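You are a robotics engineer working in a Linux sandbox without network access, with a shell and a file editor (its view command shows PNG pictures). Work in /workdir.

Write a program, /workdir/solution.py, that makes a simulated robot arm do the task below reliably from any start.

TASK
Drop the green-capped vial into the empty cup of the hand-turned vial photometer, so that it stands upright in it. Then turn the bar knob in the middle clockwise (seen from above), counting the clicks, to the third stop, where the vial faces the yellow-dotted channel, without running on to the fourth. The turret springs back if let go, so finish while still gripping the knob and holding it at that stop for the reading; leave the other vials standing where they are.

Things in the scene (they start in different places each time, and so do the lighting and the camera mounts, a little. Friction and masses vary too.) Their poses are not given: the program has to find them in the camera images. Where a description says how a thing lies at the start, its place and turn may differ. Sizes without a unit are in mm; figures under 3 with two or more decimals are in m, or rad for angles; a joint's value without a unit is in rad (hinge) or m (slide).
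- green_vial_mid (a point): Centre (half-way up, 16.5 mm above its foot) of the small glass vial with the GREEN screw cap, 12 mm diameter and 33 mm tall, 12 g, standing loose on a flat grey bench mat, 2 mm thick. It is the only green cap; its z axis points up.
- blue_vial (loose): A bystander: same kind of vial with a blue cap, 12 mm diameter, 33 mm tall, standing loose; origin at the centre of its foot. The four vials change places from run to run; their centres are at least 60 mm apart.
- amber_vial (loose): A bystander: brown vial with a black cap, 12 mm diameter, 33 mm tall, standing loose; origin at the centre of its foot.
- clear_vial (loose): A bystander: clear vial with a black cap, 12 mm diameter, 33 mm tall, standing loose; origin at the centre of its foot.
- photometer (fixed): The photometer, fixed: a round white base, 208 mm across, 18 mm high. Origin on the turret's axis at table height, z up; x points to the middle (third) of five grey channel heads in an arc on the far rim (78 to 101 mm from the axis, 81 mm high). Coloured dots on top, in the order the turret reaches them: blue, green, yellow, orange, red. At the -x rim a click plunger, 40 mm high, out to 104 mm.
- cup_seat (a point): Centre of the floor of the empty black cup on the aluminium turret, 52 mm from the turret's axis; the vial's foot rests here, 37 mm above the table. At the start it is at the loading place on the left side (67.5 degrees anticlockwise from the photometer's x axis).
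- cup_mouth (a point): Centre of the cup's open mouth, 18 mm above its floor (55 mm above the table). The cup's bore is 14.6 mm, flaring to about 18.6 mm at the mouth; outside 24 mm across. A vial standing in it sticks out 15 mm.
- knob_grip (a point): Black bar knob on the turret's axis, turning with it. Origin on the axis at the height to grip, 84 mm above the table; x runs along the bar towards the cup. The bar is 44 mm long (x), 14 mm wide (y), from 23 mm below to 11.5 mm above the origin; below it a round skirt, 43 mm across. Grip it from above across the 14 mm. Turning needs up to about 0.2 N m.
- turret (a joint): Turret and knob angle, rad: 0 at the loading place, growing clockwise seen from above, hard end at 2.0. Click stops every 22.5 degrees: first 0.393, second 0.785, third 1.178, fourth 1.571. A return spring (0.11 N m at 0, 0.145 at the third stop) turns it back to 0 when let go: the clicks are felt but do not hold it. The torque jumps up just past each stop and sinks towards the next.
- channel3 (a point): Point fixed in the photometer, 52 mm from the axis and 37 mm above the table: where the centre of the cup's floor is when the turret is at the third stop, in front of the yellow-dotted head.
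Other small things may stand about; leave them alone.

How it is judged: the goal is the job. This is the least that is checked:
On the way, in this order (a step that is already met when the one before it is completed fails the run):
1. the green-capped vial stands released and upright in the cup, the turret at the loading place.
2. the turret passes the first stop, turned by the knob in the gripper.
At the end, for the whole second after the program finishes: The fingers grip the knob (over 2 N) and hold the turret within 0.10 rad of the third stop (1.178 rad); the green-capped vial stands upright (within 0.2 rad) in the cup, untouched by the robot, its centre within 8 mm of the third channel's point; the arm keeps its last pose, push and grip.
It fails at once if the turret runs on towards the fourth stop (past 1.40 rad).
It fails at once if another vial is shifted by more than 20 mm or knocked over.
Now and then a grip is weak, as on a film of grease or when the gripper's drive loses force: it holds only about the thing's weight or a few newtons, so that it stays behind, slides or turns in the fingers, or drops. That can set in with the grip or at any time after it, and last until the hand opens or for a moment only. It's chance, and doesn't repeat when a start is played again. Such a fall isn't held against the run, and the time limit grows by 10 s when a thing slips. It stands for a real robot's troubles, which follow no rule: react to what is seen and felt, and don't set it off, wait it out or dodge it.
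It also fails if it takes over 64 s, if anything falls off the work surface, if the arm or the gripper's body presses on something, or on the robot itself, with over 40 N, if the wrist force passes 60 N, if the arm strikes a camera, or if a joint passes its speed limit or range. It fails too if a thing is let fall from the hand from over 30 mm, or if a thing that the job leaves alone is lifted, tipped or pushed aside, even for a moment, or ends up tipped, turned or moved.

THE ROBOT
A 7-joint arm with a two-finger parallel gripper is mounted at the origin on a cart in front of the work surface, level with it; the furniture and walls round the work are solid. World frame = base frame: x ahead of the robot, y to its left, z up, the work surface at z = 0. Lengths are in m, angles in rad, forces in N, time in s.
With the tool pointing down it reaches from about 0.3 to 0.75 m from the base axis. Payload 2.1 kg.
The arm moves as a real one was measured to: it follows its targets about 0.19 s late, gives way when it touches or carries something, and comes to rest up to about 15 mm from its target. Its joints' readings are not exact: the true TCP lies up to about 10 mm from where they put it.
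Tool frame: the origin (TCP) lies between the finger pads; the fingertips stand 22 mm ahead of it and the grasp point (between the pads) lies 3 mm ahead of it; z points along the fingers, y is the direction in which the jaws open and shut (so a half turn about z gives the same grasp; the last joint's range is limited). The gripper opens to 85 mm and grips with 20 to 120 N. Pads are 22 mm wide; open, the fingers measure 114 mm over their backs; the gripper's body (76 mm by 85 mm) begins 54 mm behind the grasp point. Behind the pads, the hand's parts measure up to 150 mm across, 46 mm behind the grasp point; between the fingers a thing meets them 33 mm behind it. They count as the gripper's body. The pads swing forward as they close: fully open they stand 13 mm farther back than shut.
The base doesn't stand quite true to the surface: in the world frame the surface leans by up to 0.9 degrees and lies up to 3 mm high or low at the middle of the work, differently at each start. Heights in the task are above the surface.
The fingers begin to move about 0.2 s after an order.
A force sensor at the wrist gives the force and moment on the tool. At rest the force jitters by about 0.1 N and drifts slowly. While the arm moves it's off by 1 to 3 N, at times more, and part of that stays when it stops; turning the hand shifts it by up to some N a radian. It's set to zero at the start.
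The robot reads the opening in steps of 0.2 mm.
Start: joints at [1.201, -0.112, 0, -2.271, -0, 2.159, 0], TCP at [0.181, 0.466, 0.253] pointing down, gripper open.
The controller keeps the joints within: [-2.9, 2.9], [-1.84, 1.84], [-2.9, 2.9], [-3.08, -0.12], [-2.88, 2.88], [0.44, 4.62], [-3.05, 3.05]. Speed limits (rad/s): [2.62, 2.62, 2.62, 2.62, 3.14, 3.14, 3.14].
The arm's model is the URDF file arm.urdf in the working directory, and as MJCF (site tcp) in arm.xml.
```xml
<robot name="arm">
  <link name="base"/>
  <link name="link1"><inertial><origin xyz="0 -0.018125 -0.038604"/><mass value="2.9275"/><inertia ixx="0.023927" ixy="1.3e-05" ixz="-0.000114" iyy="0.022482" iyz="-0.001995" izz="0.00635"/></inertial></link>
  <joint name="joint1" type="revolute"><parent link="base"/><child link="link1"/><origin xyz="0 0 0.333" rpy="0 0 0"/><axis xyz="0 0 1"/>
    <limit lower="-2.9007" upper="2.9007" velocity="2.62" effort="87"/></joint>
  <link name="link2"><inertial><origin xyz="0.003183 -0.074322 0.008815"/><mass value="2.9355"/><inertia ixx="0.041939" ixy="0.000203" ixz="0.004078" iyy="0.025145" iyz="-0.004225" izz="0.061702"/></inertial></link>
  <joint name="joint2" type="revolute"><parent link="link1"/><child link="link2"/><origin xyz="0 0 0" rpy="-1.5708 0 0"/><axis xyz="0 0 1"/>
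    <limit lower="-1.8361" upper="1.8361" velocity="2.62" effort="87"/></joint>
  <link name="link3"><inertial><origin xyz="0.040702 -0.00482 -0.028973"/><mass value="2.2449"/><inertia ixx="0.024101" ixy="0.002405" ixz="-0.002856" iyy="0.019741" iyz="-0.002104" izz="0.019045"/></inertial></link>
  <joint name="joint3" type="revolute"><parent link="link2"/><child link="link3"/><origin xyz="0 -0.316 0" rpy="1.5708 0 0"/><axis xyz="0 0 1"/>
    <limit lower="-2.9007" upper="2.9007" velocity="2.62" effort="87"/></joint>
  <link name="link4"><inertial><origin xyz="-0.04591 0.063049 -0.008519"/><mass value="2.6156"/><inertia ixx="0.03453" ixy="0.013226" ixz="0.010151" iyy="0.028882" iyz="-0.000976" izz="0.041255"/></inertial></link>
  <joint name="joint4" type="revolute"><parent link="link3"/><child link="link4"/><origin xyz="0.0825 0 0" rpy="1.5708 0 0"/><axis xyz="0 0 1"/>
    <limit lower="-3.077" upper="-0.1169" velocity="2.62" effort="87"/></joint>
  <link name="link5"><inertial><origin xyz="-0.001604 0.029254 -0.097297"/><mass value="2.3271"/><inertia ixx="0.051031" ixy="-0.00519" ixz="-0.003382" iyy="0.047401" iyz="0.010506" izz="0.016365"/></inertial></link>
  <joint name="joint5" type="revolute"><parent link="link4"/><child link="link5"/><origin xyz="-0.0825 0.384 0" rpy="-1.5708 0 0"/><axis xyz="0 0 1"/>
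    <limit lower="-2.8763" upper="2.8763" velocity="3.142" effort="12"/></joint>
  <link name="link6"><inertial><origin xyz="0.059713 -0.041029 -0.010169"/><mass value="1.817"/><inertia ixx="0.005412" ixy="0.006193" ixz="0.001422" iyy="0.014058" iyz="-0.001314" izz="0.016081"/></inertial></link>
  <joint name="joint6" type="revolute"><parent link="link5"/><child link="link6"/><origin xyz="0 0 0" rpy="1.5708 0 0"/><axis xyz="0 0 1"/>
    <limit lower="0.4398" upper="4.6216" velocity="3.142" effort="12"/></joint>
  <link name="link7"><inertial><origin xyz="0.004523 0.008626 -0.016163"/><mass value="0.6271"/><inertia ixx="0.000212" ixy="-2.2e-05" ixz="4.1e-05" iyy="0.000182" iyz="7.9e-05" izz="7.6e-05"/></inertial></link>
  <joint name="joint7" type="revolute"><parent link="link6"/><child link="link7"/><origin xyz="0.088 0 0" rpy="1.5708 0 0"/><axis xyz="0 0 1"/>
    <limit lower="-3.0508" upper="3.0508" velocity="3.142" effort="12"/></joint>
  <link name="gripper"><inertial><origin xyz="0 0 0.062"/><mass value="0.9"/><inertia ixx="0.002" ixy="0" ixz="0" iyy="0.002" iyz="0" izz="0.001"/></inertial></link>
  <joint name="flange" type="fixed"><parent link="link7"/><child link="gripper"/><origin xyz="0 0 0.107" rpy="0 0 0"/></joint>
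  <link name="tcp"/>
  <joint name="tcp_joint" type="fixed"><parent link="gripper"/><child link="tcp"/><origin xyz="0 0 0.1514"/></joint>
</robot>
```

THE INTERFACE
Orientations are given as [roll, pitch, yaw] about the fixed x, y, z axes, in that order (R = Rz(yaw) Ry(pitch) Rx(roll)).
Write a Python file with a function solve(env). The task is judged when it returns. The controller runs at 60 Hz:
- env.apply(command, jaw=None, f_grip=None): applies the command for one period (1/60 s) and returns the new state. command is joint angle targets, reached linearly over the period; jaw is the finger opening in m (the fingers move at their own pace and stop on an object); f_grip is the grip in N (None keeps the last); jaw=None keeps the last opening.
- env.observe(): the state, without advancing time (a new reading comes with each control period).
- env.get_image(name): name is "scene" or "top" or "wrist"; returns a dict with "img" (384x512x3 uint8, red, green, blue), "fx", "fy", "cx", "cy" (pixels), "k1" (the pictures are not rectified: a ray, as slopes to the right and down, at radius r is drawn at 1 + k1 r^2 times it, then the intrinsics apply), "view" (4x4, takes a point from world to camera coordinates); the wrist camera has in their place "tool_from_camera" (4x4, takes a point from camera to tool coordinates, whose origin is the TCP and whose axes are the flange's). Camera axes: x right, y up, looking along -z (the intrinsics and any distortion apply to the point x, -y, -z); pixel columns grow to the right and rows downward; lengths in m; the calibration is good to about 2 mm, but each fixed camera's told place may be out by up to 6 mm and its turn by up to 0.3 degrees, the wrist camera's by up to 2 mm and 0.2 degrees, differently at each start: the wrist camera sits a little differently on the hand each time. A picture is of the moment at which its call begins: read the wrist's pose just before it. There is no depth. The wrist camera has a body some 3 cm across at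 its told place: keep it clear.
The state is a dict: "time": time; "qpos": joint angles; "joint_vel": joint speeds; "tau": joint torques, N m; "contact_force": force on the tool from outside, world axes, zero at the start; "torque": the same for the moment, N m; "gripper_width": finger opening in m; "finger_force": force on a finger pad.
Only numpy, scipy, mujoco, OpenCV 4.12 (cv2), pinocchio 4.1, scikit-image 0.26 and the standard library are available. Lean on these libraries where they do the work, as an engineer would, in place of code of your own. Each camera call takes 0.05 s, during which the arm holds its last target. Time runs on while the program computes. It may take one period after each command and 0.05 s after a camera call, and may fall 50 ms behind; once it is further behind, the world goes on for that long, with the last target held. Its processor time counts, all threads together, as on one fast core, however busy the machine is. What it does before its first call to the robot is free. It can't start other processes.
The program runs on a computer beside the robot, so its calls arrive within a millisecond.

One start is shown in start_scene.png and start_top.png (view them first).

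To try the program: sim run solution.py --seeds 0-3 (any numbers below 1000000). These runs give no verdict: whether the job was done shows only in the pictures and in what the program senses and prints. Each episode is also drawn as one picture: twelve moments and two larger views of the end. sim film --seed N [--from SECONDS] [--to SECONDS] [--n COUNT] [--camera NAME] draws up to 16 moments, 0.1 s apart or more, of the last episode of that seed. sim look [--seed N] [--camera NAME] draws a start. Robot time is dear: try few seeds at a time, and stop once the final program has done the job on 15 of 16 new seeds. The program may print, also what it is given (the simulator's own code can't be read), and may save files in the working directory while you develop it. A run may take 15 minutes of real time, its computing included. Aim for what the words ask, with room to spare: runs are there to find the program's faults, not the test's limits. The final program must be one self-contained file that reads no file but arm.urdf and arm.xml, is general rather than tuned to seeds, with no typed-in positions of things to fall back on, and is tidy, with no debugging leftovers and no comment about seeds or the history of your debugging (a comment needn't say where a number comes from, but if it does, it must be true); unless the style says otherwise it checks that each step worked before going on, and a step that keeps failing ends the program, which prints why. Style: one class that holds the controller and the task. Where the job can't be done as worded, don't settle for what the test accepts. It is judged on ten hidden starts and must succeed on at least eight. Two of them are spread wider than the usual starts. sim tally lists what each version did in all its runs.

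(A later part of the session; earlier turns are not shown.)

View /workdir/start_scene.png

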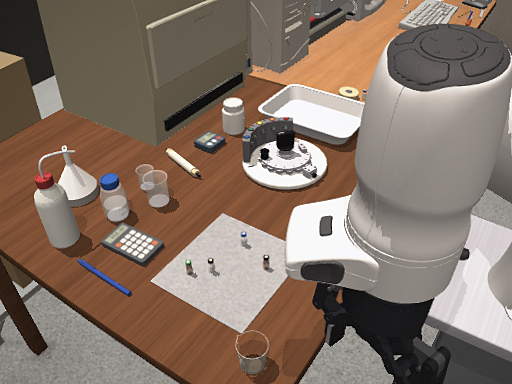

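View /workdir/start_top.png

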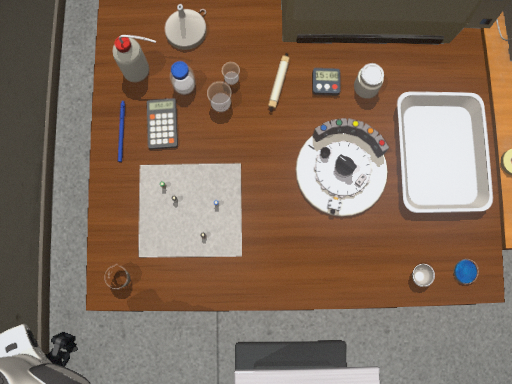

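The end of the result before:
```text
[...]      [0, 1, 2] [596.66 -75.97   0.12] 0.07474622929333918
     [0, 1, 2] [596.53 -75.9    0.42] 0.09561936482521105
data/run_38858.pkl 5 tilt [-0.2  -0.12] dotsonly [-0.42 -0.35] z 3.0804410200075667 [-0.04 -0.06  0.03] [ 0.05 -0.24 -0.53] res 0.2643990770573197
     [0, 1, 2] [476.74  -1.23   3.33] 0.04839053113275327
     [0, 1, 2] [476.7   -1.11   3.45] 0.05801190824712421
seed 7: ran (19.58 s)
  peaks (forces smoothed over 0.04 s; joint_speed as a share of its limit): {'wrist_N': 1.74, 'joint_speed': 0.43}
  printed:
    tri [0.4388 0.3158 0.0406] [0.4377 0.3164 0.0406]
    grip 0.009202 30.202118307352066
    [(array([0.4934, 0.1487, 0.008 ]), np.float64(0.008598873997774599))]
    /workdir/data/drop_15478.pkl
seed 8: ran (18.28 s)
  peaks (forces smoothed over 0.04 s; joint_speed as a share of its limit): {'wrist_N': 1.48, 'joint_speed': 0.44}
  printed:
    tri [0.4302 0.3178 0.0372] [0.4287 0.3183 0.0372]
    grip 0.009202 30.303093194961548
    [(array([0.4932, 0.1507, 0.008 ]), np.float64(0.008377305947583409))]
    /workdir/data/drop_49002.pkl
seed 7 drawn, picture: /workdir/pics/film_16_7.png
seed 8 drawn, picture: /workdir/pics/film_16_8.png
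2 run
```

```bash
cd /workdir; cat > dev/a6.py <<'E'
from replay import *
rows=[]
for f in glob.glob('data/drop_*'):
    t,shot,sh,log=load(f);t.survey_bench();r=[]
    for i in range(len(sh)-4,len(sh)):
        s=shot(i);b=max(t.green_blobs(s,.008),key=lambda b:b['width']);print(b['point']*1e3,b['width']*1e3,np.array(t.spread(s,b,.008)[:2])*1e3,t.spread(s,b,.008)[2])
        k=200 if sh[i][0]=='top' else 100
        r.append(cv2.resize(cv2.getRectSubPix(s['img'],(k,k),tuple(b['pixel'])),(450,450),interpolation=cv2.INTER_CUBIC))
    rows.append(np.hstack(r))
cv2.imwrite('dev/o.png',np.vstack(rows)[...,::-1])
E
python3 dev/a6.py
```

View /workdir/dev/o.png

```text
[493.4  148.72   8.  ] 8.598873997774598 [ 7.14 11.2 ] [-0.82 -0.58  0.  ]
[498.32 142.31   8.  ] 8.85588372644996 [ 6.78 12.12] [-0.8 -0.6  0. ]
[498.74 140.83   8.  ] 8.984470345188155 [ 7.53 12.01] [-0.78 -0.62  0.  ]
[497.84 142.61   8.  ] 9.087785326214389 [ 7.09 12.19] [-0.79 -0.62  0.  ]
[493.23 150.75   8.  ] 8.377305947583409 [ 7.06 10.66] [-0.74 -0.67  0.  ]
[501.65 146.71   8.  ] 8.886301798046167 [ 7.03 11.79] [-0.8 -0.6  0. ]
[501.63 145.56   8.  ] 9.13110767970325 [ 7.38 12.41] [-0.8 -0.6  0. ]
[501.12 147.19   8.  ] 8.902168646878968 [ 6.97 11.9 ] [-0.81 -0.59  0.  ]
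```

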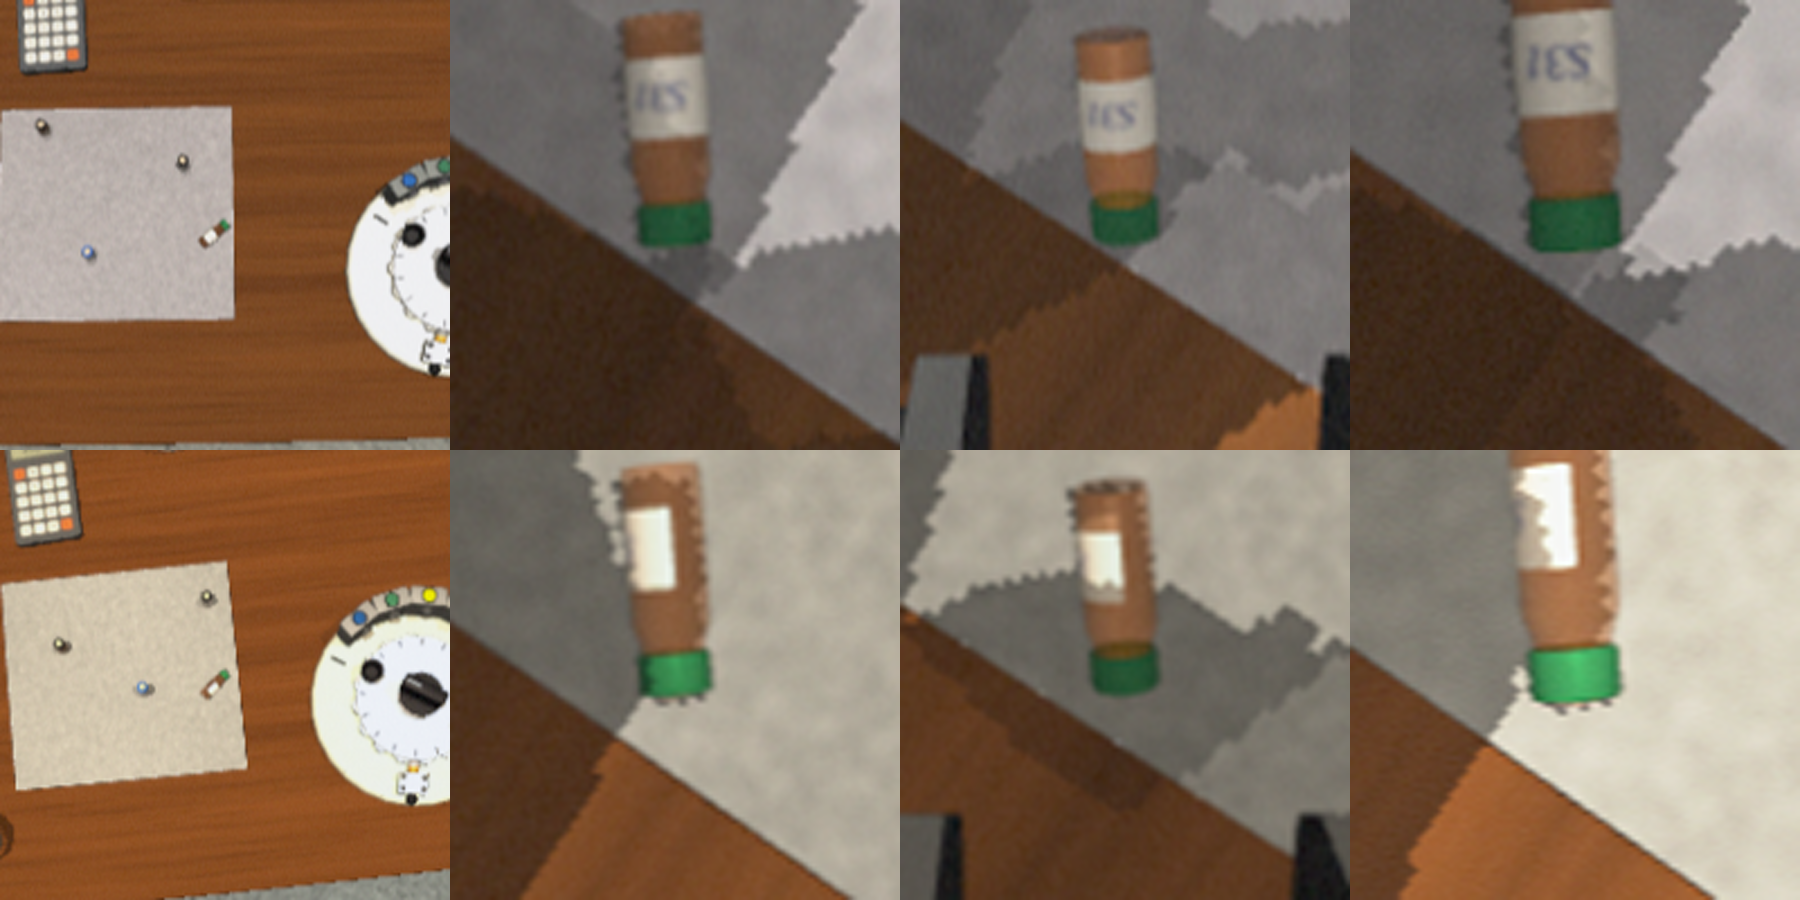

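```bash
cd /workdir; cat > solution.py <<'E'
"""Put the green-capped vial into the photometer's cup and turn the knob to the third stop.

The top camera gives rough places. The wrist camera then measures the photometer (by its
coloured dots) and the vial (by its cap) relative to the hand, so that errors in the joint
readings mostly cancel. The clicks are counted in the wrist torque.
"""
from collections import deque
from itertools import combinations

import cv2
import mujoco
import numpy as np
from scipy.interpolate import CubicSpline
from scipy.optimize import least_squares
from scipy.spatial import cKDTree
from scipy.spatial.transform import Rotation

DT = 1 / 60
UP = np.array([0.0, 0.0, 1.0])
ATTEMPTS = 6

# Approximate model of the arm's servo, for the feedforward.
JOINT_STIFFNESS = np.array([40.0, 30, 50, 25, 35, 25, 10])
JOINT_DAMPING = np.array([5.8, 7, 5, 6, 3, 2.5, 1.3])
JOINT_FRICTION = np.array([0.7, 1.15, 0.6, 0.85, 0.8, 0.6, 0.4])
HAND_STIFFNESS = np.array([400.0, 400, 400, 15, 15, 15])
HAND_DAMPING = np.array([37.0, 37, 37, 2, 2, 2])
SERVO_DELAY = 5                 # control periods

# Tracking and motion.
KP, KI, KD = 1.4, 6.0, 0.08
JOINT_SPEED, JOINT_MARGIN = 1.6, 0.1
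ALL_JOINTS, LAST_JOINT, NO_JOINTS = np.ones(7), np.eye(7)[6], np.zeros(7)
RAMP = 0.35                     # share of a move spent speeding up, and again slowing down
TRAVEL_LEVEL = 0.15             # TCP height at which the fingers clear the photometer

# Hand.
FINGERTIP, PAD_WIDTH = 0.022, 0.022
JAW_OPEN, JAW_NARROW = 0.032, 0.024
VIAL_GRIP, KNOB_GRIP = 30.0, 80.0

# Vial.
VIAL_HEIGHT, VIAL_RADIUS, MAT = 0.033, 0.006, 0.002
CAP_LEVEL = MAT + VIAL_HEIGHT
GRIP_DEPTH = 0.0115             # fingertips below the top of the cap

# Photometer, in its own frame.
BASE_RADIUS = 0.104
CLICK, WANTED_STOP = np.radians(22.5), 3
CLICK_JUMP = 0.045              # rise in torque that counts as a click
CUP_ANGLE = np.radians(67.5)
OUTWARD = np.array([np.cos(CUP_ANGLE), np.sin(CUP_ANGLE), 0.0])
CUP_SEAT = 0.052 * OUTWARD + 0.037 * UP
CUP_MOUTH = 0.052 * OUTWARD + 0.055 * UP
SEATED_CAP = CUP_SEAT + VIAL_HEIGHT * UP
READING_CAP = np.array([0.052, 0.0, SEATED_CAP[2]])
KNOB = 0.084 * UP
KNOB_WIDTH = 0.014
DOT_LEVEL = 0.0815
DOTS = np.array([[0.092 * np.cos(a), 0.092 * np.sin(a), DOT_LEVEL]
                 for a in np.radians([45, 22.5, 0, -22.5, -45])])

# Colours: hue from, hue to (degrees), least saturation.
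GREEN = (100, 175, 0.25)
DOT_COLOURS = [(195, 240, 0.45), GREEN, (37, 75, 0.6), (18, 44, 0.75), (-20, 14, 0.55)]


class StepFailed(Exception):
    """A step did not work; the message says why."""


class PhotometerTask:
    """Arm controller, perception and task sequence.

    Hand poses are [x, y, z, roll, pitch, yaw] in the frame given by the joint readings.
    """

    def __init__(self, env):
        self.env = env
        self.model = mujoco.MjModel.from_xml_path("arm.xml")
        self.data = mujoco.MjData(self.model)
        self.state = env.observe()
        self.reference = self.state["qpos"].copy()
        self.sent = deque([(self.reference, NO_JOINTS)] * (SERVO_DELAY + 1), SERVO_DELAY + 1)
        self.integral = np.zeros(7)
        self.feedback = ALL_JOINTS
        self.wrenches = deque(maxlen=6)
        self.jaw, self.grip = JAW_OPEN, VIAL_GRIP
        self.parking = self.forward(self.reference)[:3, 3]
        self.photometer = None      # its frame
        self.obstacles = None       # xy points covered by things other than the green vial
        self.mat = None             # xy points well inside the mat
        self.vial = None            # where the green cap was last seen
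        self.free_spot = None       # a place on the mat where the vial can be set down
        self.cap = None             # top of the held vial, in the tool frame
        self.loaded = False

    # ---------------------------------------------------------------- kinematics

    @staticmethod
    def frame(rotation, origin):
        result = np.eye(4)
        result[:3, :3], result[:3, 3] = rotation, origin
        return result

    @staticmethod
    def transform(frame, points):
        return np.asarray(points) @ frame[:3, :3].T + frame[:3, 3]

    @staticmethod
    def wrap(angle, centre=0.0):
        return (angle - centre + np.pi) % (2 * np.pi) - np.pi + centre

    @staticmethod
    def heading(angle):
        return np.array([np.cos(angle), np.sin(angle), 0.0])

    @staticmethod
    def bearing(vector):
        return np.arctan2(vector[1], vector[0])

    def forward(self, q):
        """TCP frame at joint angles q."""
        self.data.qpos[:] = q
        mujoco.mj_kinematics(self.model, self.data)
        mujoco.mj_comPos(self.model, self.data)
        return self.frame(self.data.site_xmat[0].reshape(3, 3), self.data.site_xpos[0])

    def inverse(self, pose, q):
        """Joint angles for a hand pose, starting from q and sparing the elbow's swivel."""
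        rotation = Rotation.from_euler("xyz", pose[3:]).as_matrix()
        weight = np.array([1, 1, 0.05, 1, 1, 1, 1])
        jac = np.zeros((6, 7))
        for _ in range(30):
            tcp = self.forward(q)
            turn = Rotation.from_matrix(rotation @ tcp[:3, :3].T).as_rotvec()
            error = np.r_[pose[:3] - tcp[:3, 3], turn]
            if np.abs(error).max() < 2e-5:
                return q
            mujoco.mj_jacSite(self.model, self.data, jac[:3], jac[3:], 0)
            q = q + (jac * weight).T @ np.linalg.solve(jac * weight @ jac.T + 1e-6 * np.eye(6), error)
        raise StepFailed(f"the hand cannot reach {np.round(pose, 3)}")

    def pose(self, point, yaw, pitch=0.0, held=(0, 0, 0)):
        """Downward hand pose that puts the tool-frame point `held` at a world point."""
        angles = [np.pi, pitch, self.wrap(yaw, self.bearing(point))]
        return np.r_[point - Rotation.from_euler("xyz", angles).apply(held), angles]

    def pose_at(self, q):
        tcp = self.forward(q)
        roll, pitch, yaw = Rotation.from_matrix(tcp[:3, :3]).as_euler("xyz")
        return np.r_[tcp[:3, 3], self.wrap(roll, np.pi), pitch, self.wrap(yaw, q[0] + q[2] - q[6])]

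    def raised(self, height):
        """The present target pose, moved up."""
        return self.pose_at(self.reference) + np.r_[height * UP, 0, 0, 0]

    def on_photometer(self, point):
        return self.transform(self.photometer, point)

    def cup_bearing(self):
        return self.bearing(self.photometer[:3, :3] @ OUTWARD)

    def over(self, point, level):
        """The point at a height above the table over the given one."""
        return np.r_[point[:2], self.photometer[2, 3] + level]

    # ---------------------------------------------------------------- control

    def step(self, q, velocity=NO_JOINTS, acceleration=NO_JOINTS):
        """Track one reference sample: feedforward through the servo model, plus PID."""
        self.data.qpos[:] = q
        mujoco.mj_fwdPosition(self.model, self.data)
        jac, inertial = np.zeros((6, 7)), np.zeros(7)
        mujoco.mj_jacBody(self.model, self.data, jac[:3], jac[3:], self.model.body("gripper").id)
        mujoco.mj_mulM(self.model, self.data, inertial, acceleration)
        stiffness = np.diag(JOINT_STIFFNESS) + jac.T * HAND_STIFFNESS @ jac
        damping = np.diag(JOINT_DAMPING) + jac.T * HAND_DAMPING @ jac
        torque = inertial + damping @ velocity + 0.8 * JOINT_FRICTION * np.tanh(velocity / 0.01)

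        self.reference = q
        self.sent.append((q, velocity))
        error = (self.sent[0][0] - self.state["qpos"]) * self.feedback
        rate_error = (self.sent[0][1] - self.state["joint_vel"]) * self.feedback
        self.integral = np.clip(self.integral + KI * DT * np.clip(error, -0.004, 0.004), -0.06, 0.06)
        command = q + np.linalg.solve(stiffness, torque) + KP * error + KD * rate_error + self.integral
        self.state = self.env.apply(command, jaw=self.jaw, f_grip=self.grip)
        self.wrenches.append(np.r_[self.state["contact_force"], self.state["torque"]])

    def force(self):
        return np.mean(self.wrenches, axis=0)[:3]

    def hold(self, seconds):
        for _ in range(round(seconds / DT)):
            self.step(self.reference)

    def stay(self):
        """Take the place where the arm is as its target."""
        self.reference = self.state["qpos"].copy()
        self.sent.extend([(self.reference, NO_JOINTS)] * self.sent.maxlen)

    def settle(self, tolerance=0.0006, timeout=1.0):
        """Give the hand time to come to rest at its target."""
        target = self.forward(self.reference)[:3, 3]
        self.hold(0.12)
        for _ in range(round(timeout / DT)):
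            error = np.linalg.norm(self.forward(self.state["qpos"])[:3, 3] - target)
            if error < tolerance and np.abs(self.state["joint_vel"]).max() < 0.01:
                return
            self.step(self.reference)

    def plan(self, *poses):
        """Joint path on [0, 1] from the present target through the poses, and the TCP's way."""
        corners = np.array([self.pose_at(self.reference), *poses])
        legs = np.diff(corners, axis=0)
        lengths = np.linalg.norm(legs[:, :3], axis=1)
        spans = lengths + 0.1 * np.linalg.norm(legs[:, 3:], axis=1) + 1e-6
        at = np.r_[0, np.cumsum(spans)] / spans.sum()
        knots = np.linspace(0, 1, int(np.clip(spans.sum() / 0.02, 4, 30)))
        path = [self.reference]
        for u in knots[1:]:
            path.append(self.inverse(np.array([np.interp(u, at, c) for c in corners.T]), path[-1]))
        low, high = self.model.jnt_range.T
        if (path[1:] < low + JOINT_MARGIN).any() or (path[1:] > high - JOINT_MARGIN).any():
            raise StepFailed("a move would leave the joints' range")
        return CubicSpline(knots, path), lengths.sum()

    def follow(self, path, duration, stop=None):
        """Run along a joint path with smooth ends; False if stop() cut the move short."""
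        times = np.linspace(0, 1, round(duration / DT) + 1)
        speeds = np.sin(np.pi / 2 * np.minimum(np.minimum(times, 1 - times) / RAMP, 1)) ** 2
        samples = path(np.cumsum(speeds) / speeds.sum())
        velocities = np.gradient(samples, DT, axis=0)
        for sample in zip(samples, velocities, np.gradient(velocities, DT, axis=0)):
            self.step(*sample)
            if stop is not None and stop():
                return False
        return True

    def move(self, *poses, speed=0.35, joint_speed=JOINT_SPEED, stop=None):
        """Move through the poses; False if stop() cut the move short."""
        path, length = self.plan(*poses)
        swing = np.abs(path(path.x, 1)).max()
        duration = max(length / speed, swing / joint_speed) / (1 - RAMP)
        return self.follow(path, max(duration, 2.8 * np.sqrt(length), 0.3), stop)

    def move_guarded(self, pose, speed, limit):
        """Move unless the force changes by more than the limit; False on such a contact."""
        rest = self.force()
        free = self.move(pose, speed=speed, stop=lambda: np.linalg.norm(self.force() - rest) > limit)
        if not free:
            self.stay()
        return free

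    def touch_down(self, distance):
        """Go down slowly until something is felt, and ease off."""
        self.settle(0.002)
        if self.move_guarded(self.raised(-distance), 0.02, 3.0):
            raise StepFailed("no surface was felt under the hand")
        self.move(self.raised(0.001))
        self.settle()

    def rise(self):
        """Go straight up to the travel level, if below it."""
        gap = self.on_photometer(TRAVEL_LEVEL * UP)[2] - self.pose_at(self.reference)[2]
        if gap > 0.02:
            self.move(self.raised(gap))

    def set_jaw(self, opening, grip=VIAL_GRIP):
        """Order an opening and wait until the fingers have stopped."""
        self.jaw, self.grip = opening, grip
        self.hold(0.3)
        widths = deque(maxlen=8)
        for _ in range(90):
            self.step(self.reference)
            widths.append(self.state["gripper_width"])
            if len(widths) == widths.maxlen and np.ptp(widths) < 0.0003:
                return

    def holds_vial(self):
        return self.jaw == 0 and 0.005 < self.state["gripper_width"] < 0.0145

    def grips_firmly(self):
        return self.state["finger_force"] > 0.4 * self.grip

    # ---------------------------------------------------------------- camera geometry

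    def shoot(self, name):
        """A picture, with the frames of its camera and the TCP, and an HSV copy."""
        tcp = self.forward(self.env.observe()["qpos"])
        shot = dict(self.env.get_image(name), tcp=tcp)
        shot["frame"] = tcp @ shot["tool_from_camera"] if name == "wrist" else np.linalg.inv(shot["view"])
        shot["hsv"] = cv2.cvtColor(shot["img"].astype(np.float32) / 255, cv2.COLOR_RGB2HSV)
        self.state = self.env.observe()
        return shot

    def project(self, shot, points):
        local = self.transform(np.linalg.inv(shot["frame"]), points)
        slopes = local[..., :2] / local[..., 2:] * [-1, 1]
        slopes = slopes * (1 + shot["k1"] * (slopes ** 2).sum(-1, keepdims=True))
        return slopes * [shot["fx"], shot["fy"]] + [shot["cx"], shot["cy"]]

    @staticmethod
    def rays(shot, pixels):
        matrix = np.array([[shot["fx"], 0, shot["cx"]], [0, shot["fy"], shot["cy"]], [0, 0, 1]])
        slopes = cv2.undistortPoints(np.array(pixels, float).reshape(-1, 1, 2), matrix,
                                     np.array([shot["k1"], 0, 0, 0])).reshape(-1, 2)
        return np.c_[slopes * [1, -1], -np.ones(len(slopes))] @ shot["frame"][:3, :3].T

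    def on_level(self, shot, pixels, level):
        """Where the pixels' rays meet a horizontal plane."""
        eye, rays = shot["frame"][:3, 3], self.rays(shot, pixels)
        return eye + rays * ((level - eye[2]) / rays[:, 2:])

    def sample(self, shot, grid):
        """The picture's colours at a 2-D grid of world points."""
        pixels = self.project(shot, grid).astype(np.float32)
        return cv2.remap(shot["img"], pixels, None, cv2.INTER_LINEAR, borderMode=cv2.BORDER_REPLICATE)

    # ---------------------------------------------------------------- perception

    @staticmethod
    def colour_mask(shot, colour):
        hue, saturation, value = cv2.split(shot["hsv"])
        first, last, least = colour
        hue = np.where(hue > 300, hue - 360, hue)
        return (hue > first) & (hue < last) & (saturation > least) & (value > 0.1)

    def blobs(self, shot, mask, level, smallest, largest):
        """Blobs clear of the picture's edge whose diameter, on a horizontal plane, is within limits."""
        _, labels, stats, centres = cv2.connectedComponentsWithStats(mask.astype(np.uint8))
        found = []
        for i in np.flatnonzero(stats[1:, cv2.CC_STAT_AREA] >= 4) + 1:
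            x, y, w, h, area = stats[i]
            if x == 0 or y == 0 or x + w == mask.shape[1] or y + h == mask.shape[0]:
                continue
            point, right, below = self.on_level(shot, centres[i] + [[0, 0], [1, 0], [0, 1]], level)
            width = 2 * np.sqrt(area * abs(np.cross(right - point, below - point)[2]) / np.pi)
            if smallest < width < largest:
                pixels = np.argwhere(labels[y:y + h, x:x + w] == i)[:, ::-1] + [x, y]
                found.append({"pixel": centres[i], "point": point, "width": width, "pixels": pixels})
        return found

    def spread(self, shot, blob):
        """Lengths of a blob along its short and its long axis, and the short axis."""
        points = self.on_level(shot, blob["pixels"], blob["point"][2])
        variances, axes = np.linalg.eigh(np.cov(points[:, :2].T))
        return *(4 * np.sqrt(np.abs(variances))), np.r_[axes[:, 0], 0]

    def match_dots(self, shot, level, whole_only):
        """The largest set of coloured blobs laid out like the dots: pixels by index, and a frame."""
        seen = []
        for index, colour in enumerate(DOT_COLOURS):
            for blob in self.blobs(shot, self.colour_mask(shot, colour), level, 0.008, 0.016):
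                short, long, _ = self.spread(shot, blob)
                if not whole_only or (short > 0.92 * long and blob["width"] > 0.96 * np.sqrt(short * long)):
                    seen.append((index, blob))
        best, best_frame = {}, None
        for (i, a), (j, b) in combinations(seen, 2):
            span, model_span = b["point"] - a["point"], DOTS[j] - DOTS[i]
            if i == j or abs(np.linalg.norm(span) / np.linalg.norm(model_span) - 1) > 0.12:
                continue
            turn = Rotation.from_euler("z", self.bearing(span) - self.bearing(model_span))
            frame = self.frame(turn.as_matrix(), (a["point"] + b["point"] - turn.apply(DOTS[i] + DOTS[j])) / 2)
            dots = self.transform(frame, DOTS)
            agree = {k: c["pixel"] for k, c in seen if np.linalg.norm(c["point"] - dots[k]) < 0.007}
            if len(agree) > len(best):
                best, best_frame = agree, frame
        return best, best_frame

    def fit_photometer(self, shot, dots, guess, tilt_doubt, height_doubt):
        """Take the frame, near a guess, that best explains the dots; False if none does."""
        def moved(x):
            return guess @ self.frame(Rotation.from_rotvec(x[3:]).as_matrix(), x[:3])

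        def misses(x):
            return (self.project(shot, self.transform(moved(x), DOTS[list(dots)])) - list(dots.values())).ravel()

        fit = least_squares(lambda x: np.r_[misses(x) / 0.15, x[2] / height_doubt, x[3:5] / tilt_doubt],
                            np.zeros(6), method="lm", x_scale=0.01)
        if np.abs(misses(fit.x)).max() > 2.0:
            return False
        self.photometer = moved(fit.x)
        return True

    def refine_photometer(self, shot, least=2, tilt_doubt=0.002, height_doubt=0.002):
        """Update the photometer's frame from a wrist picture; False if too few dots show."""
        dots, _ = self.match_dots(shot, self.on_photometer(DOTS[2])[2], whole_only=True)
        return len(dots) >= least and self.fit_photometer(shot, dots, self.photometer, tilt_doubt, height_doubt)

    def without_green_dot(self, shot, blobs, level):
        dot = self.on_level(shot, self.project(shot, self.on_photometer(DOTS[1])), level)[0]
        return [blob for blob in blobs if np.linalg.norm(blob["point"] - dot) > 0.016]

    def find_cap_from_afar(self, shot, level):
        """Place of the greenest cap-sized spot within reach in a fixed camera's picture, or None."""
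        red, green, blue = cv2.split(shot["img"])
        excess = cv2.subtract(green, cv2.max(red, blue))
        excess = cv2.GaussianBlur(cv2.subtract(excess, cv2.medianBlur(excess, 21)), (0, 0), 1.0)
        spots = self.without_green_dot(shot, self.blobs(shot, excess > 5, level, 0.005, 0.026), level)
        spots = [spot for spot in spots if 0.25 < np.linalg.norm(spot["point"]) < 0.8]
        if not spots:
            return None
        return max(spots, key=lambda spot: excess[spot["pixels"][:, 1], spot["pixels"][:, 0]].max())["point"]

    def find_cap(self, shot, expected, radius):
        """The largest green blob near the expected point in a wrist picture, or None."""
        blobs = self.blobs(shot, self.colour_mask(shot, GREEN), expected[2], 0.004, 0.02)
        near = [blob for blob in self.without_green_dot(shot, blobs, expected[2])
                if np.linalg.norm(blob["point"] - expected) < radius]
        return max(near, key=lambda blob: blob["width"], default=None)

    def find_septum(self, shot, expected, radius):
        """Pixel of the pale centre of an upright green cap near the expected point, or None."""
        cap = self.find_cap(shot, expected, radius)
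        if cap is None:
            return None
        inside = np.zeros(shot["img"].shape[:2], np.uint8)
        cv2.fillConvexPoly(inside, cv2.convexHull(cap["pixels"].astype(np.int32)), 1)
        inside[cap["pixels"][:, 1], cap["pixels"][:, 0]] = 0
        inside = cv2.morphologyEx(inside, cv2.MORPH_OPEN, np.ones((3, 3), np.uint8))
        holes = self.blobs(shot, inside, expected[2], 0.0045, 0.01)
        return max(holes, key=lambda hole: hole["width"])["pixel"] if holes else None

    def find_foot_direction(self, shot, cap):
        """Direction from a lying vial's cap to its foot: the side where a body stands out."""
        axis = self.spread(shot, cap)[2]

        def contrast(direction):
            along = np.linspace(0.005, 0.027, 23)[:, None, None] * direction
            across = np.array([-0.01, -0.003, 0, 0.003, 0.01])[:, None] * np.cross(UP, direction)
            colours = self.sample(shot, cap["point"] + along + across).astype(float)
            body = colours[:, 1:4]
            return np.minimum(*(np.abs(body - colours[:, [side]]).sum(-1) for side in (0, 4))).mean()

        return max((axis, -axis), key=contrast)

    def map_surroundings(self, shot):
        """Mark the mat, and whatever stands out from the bench, round the green vial."""
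        offsets = np.arange(-0.3, 0.3, 0.002)
        grid = np.stack(np.meshgrid(offsets, offsets, [0.0], indexing="ij"), -1)[:, :, 0] + self.vial
        picture = self.sample(shot, grid)
        background = cv2.medianBlur(picture, 21)
        distinct = (cv2.absdiff(picture, background).max(-1) > 30).astype(np.uint8)
        distinct = cv2.morphologyEx(distinct, cv2.MORPH_OPEN, np.ones((2, 2), np.uint8)) > 0
        from_vial = np.linalg.norm(grid - self.vial, axis=-1)
        on_base = np.linalg.norm(grid[..., :2] - self.photometer[:2, 3], axis=-1) < BASE_RADIUS + 0.01
        self.obstacles = grid[(distinct & (from_vial > 0.018)) | on_base][:, :2]
        grey = (cv2.cvtColor(background, cv2.COLOR_RGB2HSV)[..., 1] < 90) & ~on_base
        inner = cv2.erode(grey.astype(np.uint8), np.ones((35, 35), np.uint8), borderValue=0)
        _, labels = cv2.connectedComponents(inner)
        nearest = labels.flat[np.where(inner, from_vial, np.inf).argmin()]
        self.mat = grid[::6, ::6][(inner & (labels == nearest))[::6, ::6] > 0][:, :2]

    def clearances(self, centres, angles, half_length):
        """Distance to the nearest obstacle of line segments at each centre and angle."""
        directions = np.c_[np.cos(angles), np.sin(angles)]
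        offsets = np.linspace(-half_length, half_length, 13)[:, None] * directions[:, None]
        return cKDTree(self.obstacles).query(centres[:, None, None] + offsets, distance_upper_bound=0.08)[0].min(-1)

    # ---------------------------------------------------------------- surveying

    def survey_bench(self):
        """Rough places of the photometer, the green vial and its neighbours."""
        top = self.shoot("top")
        dots, guess = self.match_dots(top, DOT_LEVEL, whole_only=False)
        if len(dots) < 3 or not self.fit_photometer(top, dots, guess, 1e-4, 1e-4):
            raise StepFailed("the photometer's dots are not in the top picture")
        self.spot_vial(top, CAP_LEVEL)
        self.free_spot = self.vial
        self.map_surroundings(top)

    def spot_vial(self, top, level):
        self.vial = self.find_cap_from_afar(top, level)
        if self.vial is None:
            self.vial = self.find_cap_from_afar(self.shoot("scene"), level)
        if self.vial is None:
            raise StepFailed("no green cap is in the fixed cameras' pictures")

    def survey_photometer(self):
        """The photometer's full pose, from a wrist picture of at least four dots."""
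        for level in (0.17, 0.19, 0.21):
            self.move(self.pose(self.on_photometer(level * UP), self.cup_bearing() + np.pi), speed=0.5)
            self.settle(0.002)
            shot = self.shoot("wrist")
            if self.refine_photometer(shot, least=4, tilt_doubt=0.01, height_doubt=0.02):
                return
            self.refine_photometer(shot)
        raise StepFailed("the wrist camera cannot make out the photometer's dots")

    def search_vial(self):
        """Clear the fixed cameras' view and look for the lost vial."""
        self.move(self.pose(self.parking, self.bearing(self.parking) - self.reference[6]), speed=0.5)
        self.spot_vial(self.shoot("top"), MAT + VIAL_RADIUS)

    def choose_yaw(self):
        """Hand yaw for the standing vial: near the one needed at the cup, clear of its neighbours."""
        azimuth = self.bearing(self.vial)
        wanted = max(self.wrap(self.cup_bearing() + np.pi, azimuth - np.pi / 2), azimuth - 2.6)
        if np.linalg.norm(self.vial[:2] - self.photometer[:2, 3]) < BASE_RADIUS:
            return wanted
        yaws = wanted + np.radians(np.arange(0, 180, 15))
        room = self.clearances(self.vial[None, :2], yaws + np.pi / 2, JAW_OPEN / 2 + 0.008)[0]
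        return yaws[np.minimum(room, 0.025).argmax()]

    def look_at_vial(self, yaw, ahead):
        """Wrist picture from beyond the vial's last place, and the green blob in it."""
        self.move(self.pose(self.over(self.vial + ahead * self.heading(yaw), TRAVEL_LEVEL - 0.015), yaw))
        self.settle(0.002)
        shot = self.shoot("wrist")
        cap = self.find_cap(shot, self.vial, 0.08)
        self.vial = None if cap is None else cap["point"]
        if cap is None:
            raise StepFailed("the green vial is not where it was last seen")
        return shot, cap

    def locate_vial(self, yaw):
        """Triangulate the cap. Returns None if the vial stands, else the direction to its foot."""
        for _ in range(2):
            aimed_at = self.vial
            overhead, cap = self.look_at_vial(yaw, 0.06)
            if np.linalg.norm(self.vial - aimed_at) < 0.025:
                break
        oblique, oblique_cap = self.look_at_vial(yaw, -0.01)
        pixels = [self.find_septum(overhead, cap["point"], 0.001),
                  self.find_septum(oblique, oblique_cap["point"], 0.001)]
        standing = all(pixel is not None for pixel in pixels)
        if not standing:
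            pixels = [cap["pixel"], oblique_cap["pixel"]]
        self.vial = least_squares(
            lambda point: np.r_[self.project(overhead, point) - pixels[0], self.project(oblique, point) - pixels[1]],
            self.vial, method="lm").x
        return None if standing else self.find_foot_direction(overhead, cap)

    # ---------------------------------------------------------------- loading the vial

    def load_vial(self):
        """From wherever the vial is, get it standing in the cup."""
        if self.vial is None:
            self.search_vial()
        yaw = self.choose_yaw()
        foot_direction = self.locate_vial(yaw)
        if foot_direction is not None:
            self.stand_vial_up(foot_direction)
            yaw = self.choose_yaw()
            if self.locate_vial(yaw) is not None:
                raise StepFailed("the vial did not stay standing")
        if np.linalg.norm(self.vial - self.on_photometer(SEATED_CAP)) > 0.006:
            self.pick_vial(yaw)
            self.carry_vial()
            self.insert_vial()
            self.release_vial()
        self.loaded = True

    def sight_cap(self, radius):
        """Correct the standing cap's place from where the hand is now; returns the picture."""
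        shot = self.shoot("wrist")
        pixel = self.find_septum(shot, self.vial, radius)
        if pixel is None:
            raise StepFailed("the cap does not stand upright between the fingers")
        self.vial = self.on_level(shot, pixel, self.vial[2])[0]
        return shot

    def close_on_vial(self):
        self.set_jaw(0.0)
        if not (self.holds_vial() and self.grips_firmly()):
            self.set_jaw(JAW_NARROW)
            raise StepFailed("the fingers got no firm grip on the vial")

    def measure_slide(self, shot):
        """How far the held vial has slid out along the fingers since it was last seen."""
        pixel = self.find_septum(shot, self.transform(shot["tcp"], self.cap), 0.012)
        if pixel is None or not self.holds_vial():
            raise StepFailed("the vial is no longer upright in the hand")
        eye, ray = shot["tool_from_camera"][:3, 3], self.rays(shot, pixel)[0] @ shot["tcp"][:3, :3]
        before, self.cap = self.cap, eye + ray * (self.cap[0] - eye[0]) / ray[0]
        return self.cap[2] - before[2]

    def pick_vial(self, yaw):
        """Grip the standing vial by its cap and lift it, watching that it comes along."""
        self.move(self.pose(self.vial + (FINGERTIP + 0.012) * UP, yaw))
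        self.settle(0.001)
        self.sight_cap(0.012)
        if not self.move_guarded(self.pose(self.vial + (FINGERTIP - GRIP_DEPTH) * UP, yaw), 0.06, 5.0):
            raise StepFailed("the fingers met something on the way down to the vial")
        self.settle(0.001)
        self.close_on_vial()
        self.cap = self.transform(np.linalg.inv(self.sight_cap(0.012)["tcp"]), self.vial)
        if abs(self.vial[2] - self.over(self.vial, CAP_LEVEL)[2]) < 0.012:
            self.free_spot = self.vial
        for height in (0.008, 0.04):
            self.move(self.raised(height), speed=0.1)
            self.hold(0.1)
            if abs(self.measure_slide(self.shoot("wrist"))) > 0.001 or not self.grips_firmly():
                raise StepFailed("the vial slipped as it was lifted")

    def foot_at(self, point):
        """Pose that puts the held vial's foot at a point of the photometer, camera outward."""
        return self.pose(self.on_photometer(point), self.cup_bearing() + np.pi, held=self.cap + VIAL_HEIGHT * UP)

    def carry_vial(self):
        """Carry the vial low, round the channel heads where possible, to just above the cup."""
        start = self.pose_at(self.reference)
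        gate = self.foot_at(0.14 * self.heading(CUP_ANGLE + 0.3) + 0.072 * UP)
        hover = self.foot_at(CUP_MOUTH + 0.014 * UP)
        way = np.linspace(start[:2], gate[:2], 20)
        if np.linalg.norm(way - self.photometer[:2, 3], axis=1).min() < BASE_RADIUS + 0.015:
            gate = self.foot_at(CUP_MOUTH + 0.055 * UP)
        self.vial = None
        self.move(self.raised(gate[2] - start[2]), gate, hover, speed=0.25)
        if not self.holds_vial():
            raise StepFailed("the vial dropped on the way to the cup")

    def aim_at_cup(self):
        """Measure the cup and the held vial in one picture."""
        self.settle(0.001)
        shot = self.shoot("wrist")
        self.measure_slide(shot)
        if not self.refine_photometer(shot):
            raise StepFailed("the photometer's dots are not seen from above the cup")

    def insert_vial(self):
        """Lower the vial to the cup's floor; if it catches, shift the way the cup pushes it."""
        self.vial = self.on_photometer(SEATED_CAP)
        shift = np.zeros(3)
        for _ in range(3):
            self.aim_at_cup()
            self.move(self.foot_at(CUP_MOUTH + shift + 0.004 * UP), speed=0.05)
            self.aim_at_cup()
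            rest = self.force()
            self.move_guarded(self.foot_at(CUP_SEAT + shift + 0.0005 * UP), 0.025, 4.0)
            push = (self.force() - rest) * [1, 1, 0]
            self.hold(0.1)
            shot = self.shoot("wrist")
            self.measure_slide(shot)
            if self.transform(shot["tcp"], self.cap)[2] - self.on_photometer(SEATED_CAP)[2] < 0.005:
                return
            shift += 0.0015 * push @ self.photometer[:3, :3] / max(np.linalg.norm(push), 1.0)
            self.move(self.foot_at(CUP_MOUTH + 0.008 * UP), speed=0.05)
        raise StepFailed("the vial does not go down into the cup")

    def release_vial(self):
        self.set_jaw(JAW_NARROW)
        self.move(self.raised(0.03), speed=0.15)
        self.jaw = JAW_OPEN
        self.hold(0.1)
        self.check_seated(self.shoot("wrist"))

    def check_seated(self, shot):
        self.refine_photometer(shot)
        self.vial = self.on_photometer(SEATED_CAP)
        pixel = self.find_septum(shot, self.vial, 0.012)
        if pixel is None or np.linalg.norm(self.on_level(shot, pixel, self.vial[2])[0] - self.vial) > 0.004:
            self.loaded = False
            raise StepFailed("the vial is not standing in the cup")

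    # ---------------------------------------------------------------- recovering the vial

    def choose_righting_place(self):
        """Place on the mat and hand yaw with room to tilt the hand both ways."""
        places = self.mat[np.abs(np.linalg.norm(self.mat, axis=1) - 0.535) < 0.045]
        if len(places) == 0:
            raise StepFailed("no free place is known for standing the vial up")
        yaws = self.bearing(places.mean(0)) + np.radians(np.arange(-90, 91, 15))
        room = self.clearances(places, yaws, 0.14)
        for index in np.argsort(-room, axis=None)[:20]:
            place, yaw = self.over(places[index // len(yaws)], MAT), yaws[index % len(yaws)]
            try:
                self.plan(*(self.pose(place + 0.02 * UP, yaw, pitch) for pitch in (0, np.pi / 4, -np.pi / 4)))
            except StepFailed:
                continue
            return place, yaw
        raise StepFailed("no place within reach has room for standing the vial up")

    def stand_vial_up(self, foot_direction):
        """Lay the fallen vial in a free place, take it at 45 degrees and swing it upright."""
        place, place_yaw = self.choose_righting_place()
        side = 1 if foot_direction @ self.vial > 0 else -1      # which way along the tool's x the foot lies
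        yaw = self.bearing(side * foot_direction)
        tip = FINGERTIP * UP
        neck = self.vial + 0.007 * foot_direction
        self.jaw = JAW_NARROW
        self.move(self.pose(self.over(neck, TRAVEL_LEVEL - 0.015), yaw))
        self.move(self.pose(neck + 0.014 * UP, yaw, held=tip))
        self.settle(0.001)
        cap = self.find_cap(self.shoot("wrist"), self.vial, 0.012)
        if cap is None:
            raise StepFailed("the fallen vial has rolled away")
        self.move(self.pose(cap["point"] + 0.007 * foot_direction + 0.003 * UP, yaw, held=tip), speed=0.06)
        self.touch_down(0.024)
        self.close_on_vial()

        self.vial = self.free_spot = place
        self.rise()
        self.move(self.pose(self.over(place, TRAVEL_LEVEL), place_yaw))
        self.move(self.pose(place + 0.01 * UP, place_yaw, held=tip))
        if not self.holds_vial():
            raise StepFailed("the fallen vial dropped again")
        self.touch_down(0.024)

        # With the fingers loose round the vial, tilt so that a pad's corner takes the tip's place.
        lowest = self.transform(self.forward(self.reference), tip)
        corner = tip - [side * PAD_WIDTH / 2, 0, 0]
        self.set_jaw(0.018)
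        self.move(self.pose(lowest + 0.003 * UP, place_yaw, held=corner + [side * PAD_WIDTH / 2, 0, 0]))
        self.move(self.pose(lowest + 0.005 * UP, place_yaw, -side * np.pi / 4, corner), joint_speed=1.0)
        self.touch_down(0.018)
        self.close_on_vial()

        tcp = self.forward(self.reference)
        foot = self.transform(tcp, corner) + 0.005 * UP + 0.023 * side * self.heading(place_yaw)
        foot = self.transform(np.linalg.inv(tcp), foot)
        self.move(self.raised(0.015), speed=0.1)
        self.move(self.pose(lowest + 0.01 * UP, place_yaw, side * np.pi / 4, foot), joint_speed=1.0)
        if not self.holds_vial():
            raise StepFailed("the vial dropped as it was swung upright")
        self.touch_down(0.024)
        self.set_jaw(JAW_OPEN)
        self.vial = self.over(lowest, CAP_LEVEL)
        self.rise()

    def back_off(self):
        """After a failed step: set down what is held, open the hand and rise."""
        if self.holds_vial():
            here = self.pose_at(self.reference)
            if np.linalg.norm(here[:2] - self.free_spot[:2]) > 0.02:
                self.rise()
                self.move(self.pose(self.over(self.free_spot, TRAVEL_LEVEL), here[5]))
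            lowest = self.over(self.pose_at(self.reference), CAP_LEVEL + FINGERTIP + 0.006)
            drop = self.pose_at(self.reference)[2] - lowest[2]
            if drop > 0:
                self.move(self.raised(-drop), speed=0.15)
                self.hold(0.2)
            self.move_guarded(self.raised(min(0, drop) * -1 - 0.028), 0.02, 2.5)
            self.vial = self.free_spot
        self.set_jaw(JAW_OPEN)
        self.rise()

    # ---------------------------------------------------------------- turning the knob

    def grip_knob(self):
        """Take the bar from above, the tool's x along it towards the cup."""
        self.rise()
        bearing, first = self.cup_bearing(), self.on_photometer(KNOB)
        self.move(self.pose(self.on_photometer(TRAVEL_LEVEL * UP), bearing))
        self.settle(0.002)
        self.check_seated(self.shoot("wrist"))
        # Seen half a turn apart, the camera's mounting error cancels in the mean.
        knob = (first + self.on_photometer(KNOB)) / 2
        if not self.move_guarded(self.pose(knob + 0.01 * UP, bearing), 0.1, 8.0):
            raise StepFailed("the fingers met something on the way down to the knob")
        self.settle()
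        self.feedback = NO_JOINTS       # the arm gives way to the knob from here on
        self.set_jaw(0.0, KNOB_GRIP)
        self.feedback = LAST_JOINT

    def holds_knob(self):
        return -0.003 < self.state["gripper_width"] - KNOB_WIDTH < 0.0005 and self.grips_firmly()

    def twist(self, angle, stop=None):
        """Turn the last joint alone to an angle; False if stop() cut the move short."""
        target = np.r_[self.reference[:6], angle]
        duration = max(abs(angle - self.reference[6]) / 0.4, 0.4)
        return self.follow(CubicSpline([0, 1], [self.reference, target]), duration, stop)

    def turn_knob(self):
        """Turn until the wanted click has been felt, and hold the turret at that stop."""
        start, clicks = self.reference[6], []

        def listen():
            """Note a click if the torque has just jumped; True if the grip has failed."""
            torques = np.array(self.wrenches)[:, 5]
            turned = self.state["qpos"][6] - start
            if torques[-2:].mean() - torques[:3].mean() > CLICK_JUMP and turned > max([0, *clicks]) + CLICK / 2:
                clicks.append(turned)
            return not self.holds_knob()

        stop_angle = WANTED_STOP * CLICK
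        if not (self.holds_knob() and self.twist(start + stop_angle + 0.06, listen)):
            trouble = "the grip on the knob gave way"
        elif len(clicks) != WANTED_STOP or abs(clicks[-1] - stop_angle) > 0.06:
            trouble = f"the clicks came at {np.round(clicks, 2)} rad"
        else:
            self.twist(start + clicks[-1] - 0.01)
            self.hold(0.2)
            seen = self.find_cap(self.shoot("wrist"), self.on_photometer(READING_CAP), 0.015) is not None
            if self.holds_knob():
                print(f"Holding stop {len(clicks)}; clicks at {np.round(clicks, 3)} rad; "
                      f"the green cap is {'' if seen else 'NOT '}seen at the channel.")
                return
            trouble = "the grip on the knob gave way at the stop"
        self.twist(start)               # lead the turret back rather than let it snap
        self.set_jaw(JAW_OPEN)
        self.stay()
        self.feedback = ALL_JOINTS
        raise StepFailed(trouble)

    # ---------------------------------------------------------------- the whole task

    def run(self):
        try:
            self.survey_bench()
            self.survey_photometer()
            for _ in range(ATTEMPTS):
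                try:
                    if not self.loaded:
                        self.load_vial()
                    self.grip_knob()
                    self.turn_knob()
                    return
                except StepFailed as failure:
                    print(f"At {self.state['time']:.1f} s: {failure}.")
                    self.back_off()
            print(f"Stopped: the job was not done in {ATTEMPTS} attempts.")
        except StepFailed as failure:
            print(f"Stopped: {failure}.")


def solve(env):
    PhotometerTask(env).run()
E
cat > dev/a7.py <<'E'
from replay import *
import time
ims=[]
for f in sorted(glob.glob('data/run_*'))+glob.glob('data/drop*'):
    t,shot,sh,log=load(f);t0=time.process_time();t.survey_bench();dt=time.process_time()-t0
    s=shot(0)
    r,g,b=cv2.split(s['img']);e=cv2.subtract(g,cv2.max(r,b));e=cv2.GaussianBlur(cv2.subtract(e,cv2.medianBlur(e,21)),(0,0),1.)
    B=t.blobs(s,e>5,.035,.003,.04)
    t0=time.process_time();pl,y=t.choose_righting_place();dt2=time.process_time()-t0
    print(f,'%.2f %.2f'%(dt,dt2),t.vial,[(b['point'][:2],round(b['width']*1e3,1),int(e[b['pixels'][:,1],b['pixels'][:,0]].max())) for b in B],np.degrees(t.choose_yaw()-t.cup_bearing()+np.pi).round(),t.clearances(pl[None,:2],np.array([y]),.14)*1e3)
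    im=s['img'].copy()
    for P,c in((t.obstacles,(255,0,255)),(t.mat,(0,0,255))):
        for u,v in t.project(s,np.c_[P,np.full(len(P),.035)]).astype(int):
            if 0<=u<512 and 0<=v<384:im[v,u]=c
    a,b=t.project(s,pl+np.outer([-.14,.14],t.heading(y))).astype(int);cv2.line(im,tuple(a),tuple(b),(0,255,0))
    ims.append(im)
    if 'drop' in f:
        print(t.find_cap_from_afar(shot(len(sh)-4),.008));s=shot(len(sh)-3);c=t.find_cap(s,np.array([.5,.145,.008]),.05);print(t.find_foot_direction(s,c),t.find_septum(s,c['point'],.001))
cv2.imwrite('dev/o.png',np.vstack([np.hstack(ims[i:i+3]) for i in(0,3,6)])[...,::-1])
for f in glob.glob('data/start*'):
    d=pickle.load(open(f,'rb'));e=Fake([('top',d['s'],d['top']),('scene',d['s'],d['scene'])]);t=so.PhotometerTask(e);t.survey_bench();e.i=1;print(t.vial*1e3,t.find_cap_from_afar(t.shoot('scene'),.035))
E
python3 dev/a7.py
```

View /workdir/dev/o.png

```text
data/run_27649.pkl 0.06 0.02 [0.57 0.31 0.03] [(array([ 0.61, -0.01]), np.float64(16.6), 46), (array([0.57, 0.31]), np.float64(16.3), 34)] 5.0 [[60.26]]
data/run_27825.pkl 0.04 0.02 [0.52 0.35 0.03] [(array([ 0.68, -0.02]), np.float64(16.2), 34), (array([0.52, 0.35]), np.float64(15.2), 22)] 105.0 [[48.95]]
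data/run_38858.pkl 0.04 0.02 [0.51 0.33 0.03] [(array([0.58, 0.01]), np.float64(15.8), 33), (array([0.51, 0.33]), np.float64(16.1), 25)] 13.0 [[50.48]]
data/run_52356.pkl 0.07 0.02 [0.55 0.26 0.03] [(array([ 0.61, -0.03]), np.float64(16.2), 34), (array([0.55, 0.26]), np.float64(15.4), 27)] 33.0 [[40.21]]
data/run_63393.pkl 0.23 0.02 [0.54 0.24 0.03] [(array([0.72, 0.02]), np.float64(17.8), 51), (array([0.54, 0.24]), np.float64(15.6), 32)] 45.0 [[50.42]]
data/run_77983.pkl 0.04 0.02 [0.56 0.2  0.03] [(array([0.59, 0.05]), np.float64(16.3), 37), (array([0.56, 0.2 ]), np.float64(15.4), 26)] 0.0 [[33.06]]
data/run_9867.pkl 0.25 0.02 [0.55 0.21 0.03] [(array([ 0.72, -0.04]), np.float64(16.9), 44), (array([0.55, 0.21]), np.float64(15.0), 23)] -0.0 [[51.95]]
data/drop_15478.pkl 0.05 0.02 [0.43 0.32 0.03] [(array([ 0.54, -0.06]), np.float64(16.7), 34), (array([0.43, 0.32]), np.float64(15.0), 19)] 28.0 [[58.15]]
[0.49 0.15 0.01]
[-0.6  0.8 -0. ] None
data/drop_49002.pkl 0.05 0.02 [0.42 0.32 0.03] [(array([ 0.55, -0.02]), np.float64(16.9), 48), (array([0.42, 0.32]), np.float64(15.8), 32)] 116.0 [[43.73]]
[0.49 0.15 0.01]
[-0.6  0.8 -0. ] None
[573.99 313.    35.  ] [0.58 0.31 0.04]
[546.88 255.99  35.  ] [0.53 0.27 0.04]
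[509.17 332.59  35.  ] [0.5  0.33 0.04]
[548.57 206.93  35.  ] [0.55 0.21 0.04]
[524.03 346.72  35.  ] [0.52 0.36 0.04]
[537.71 237.05  35.  ] [0.54 0.24 0.04]
```

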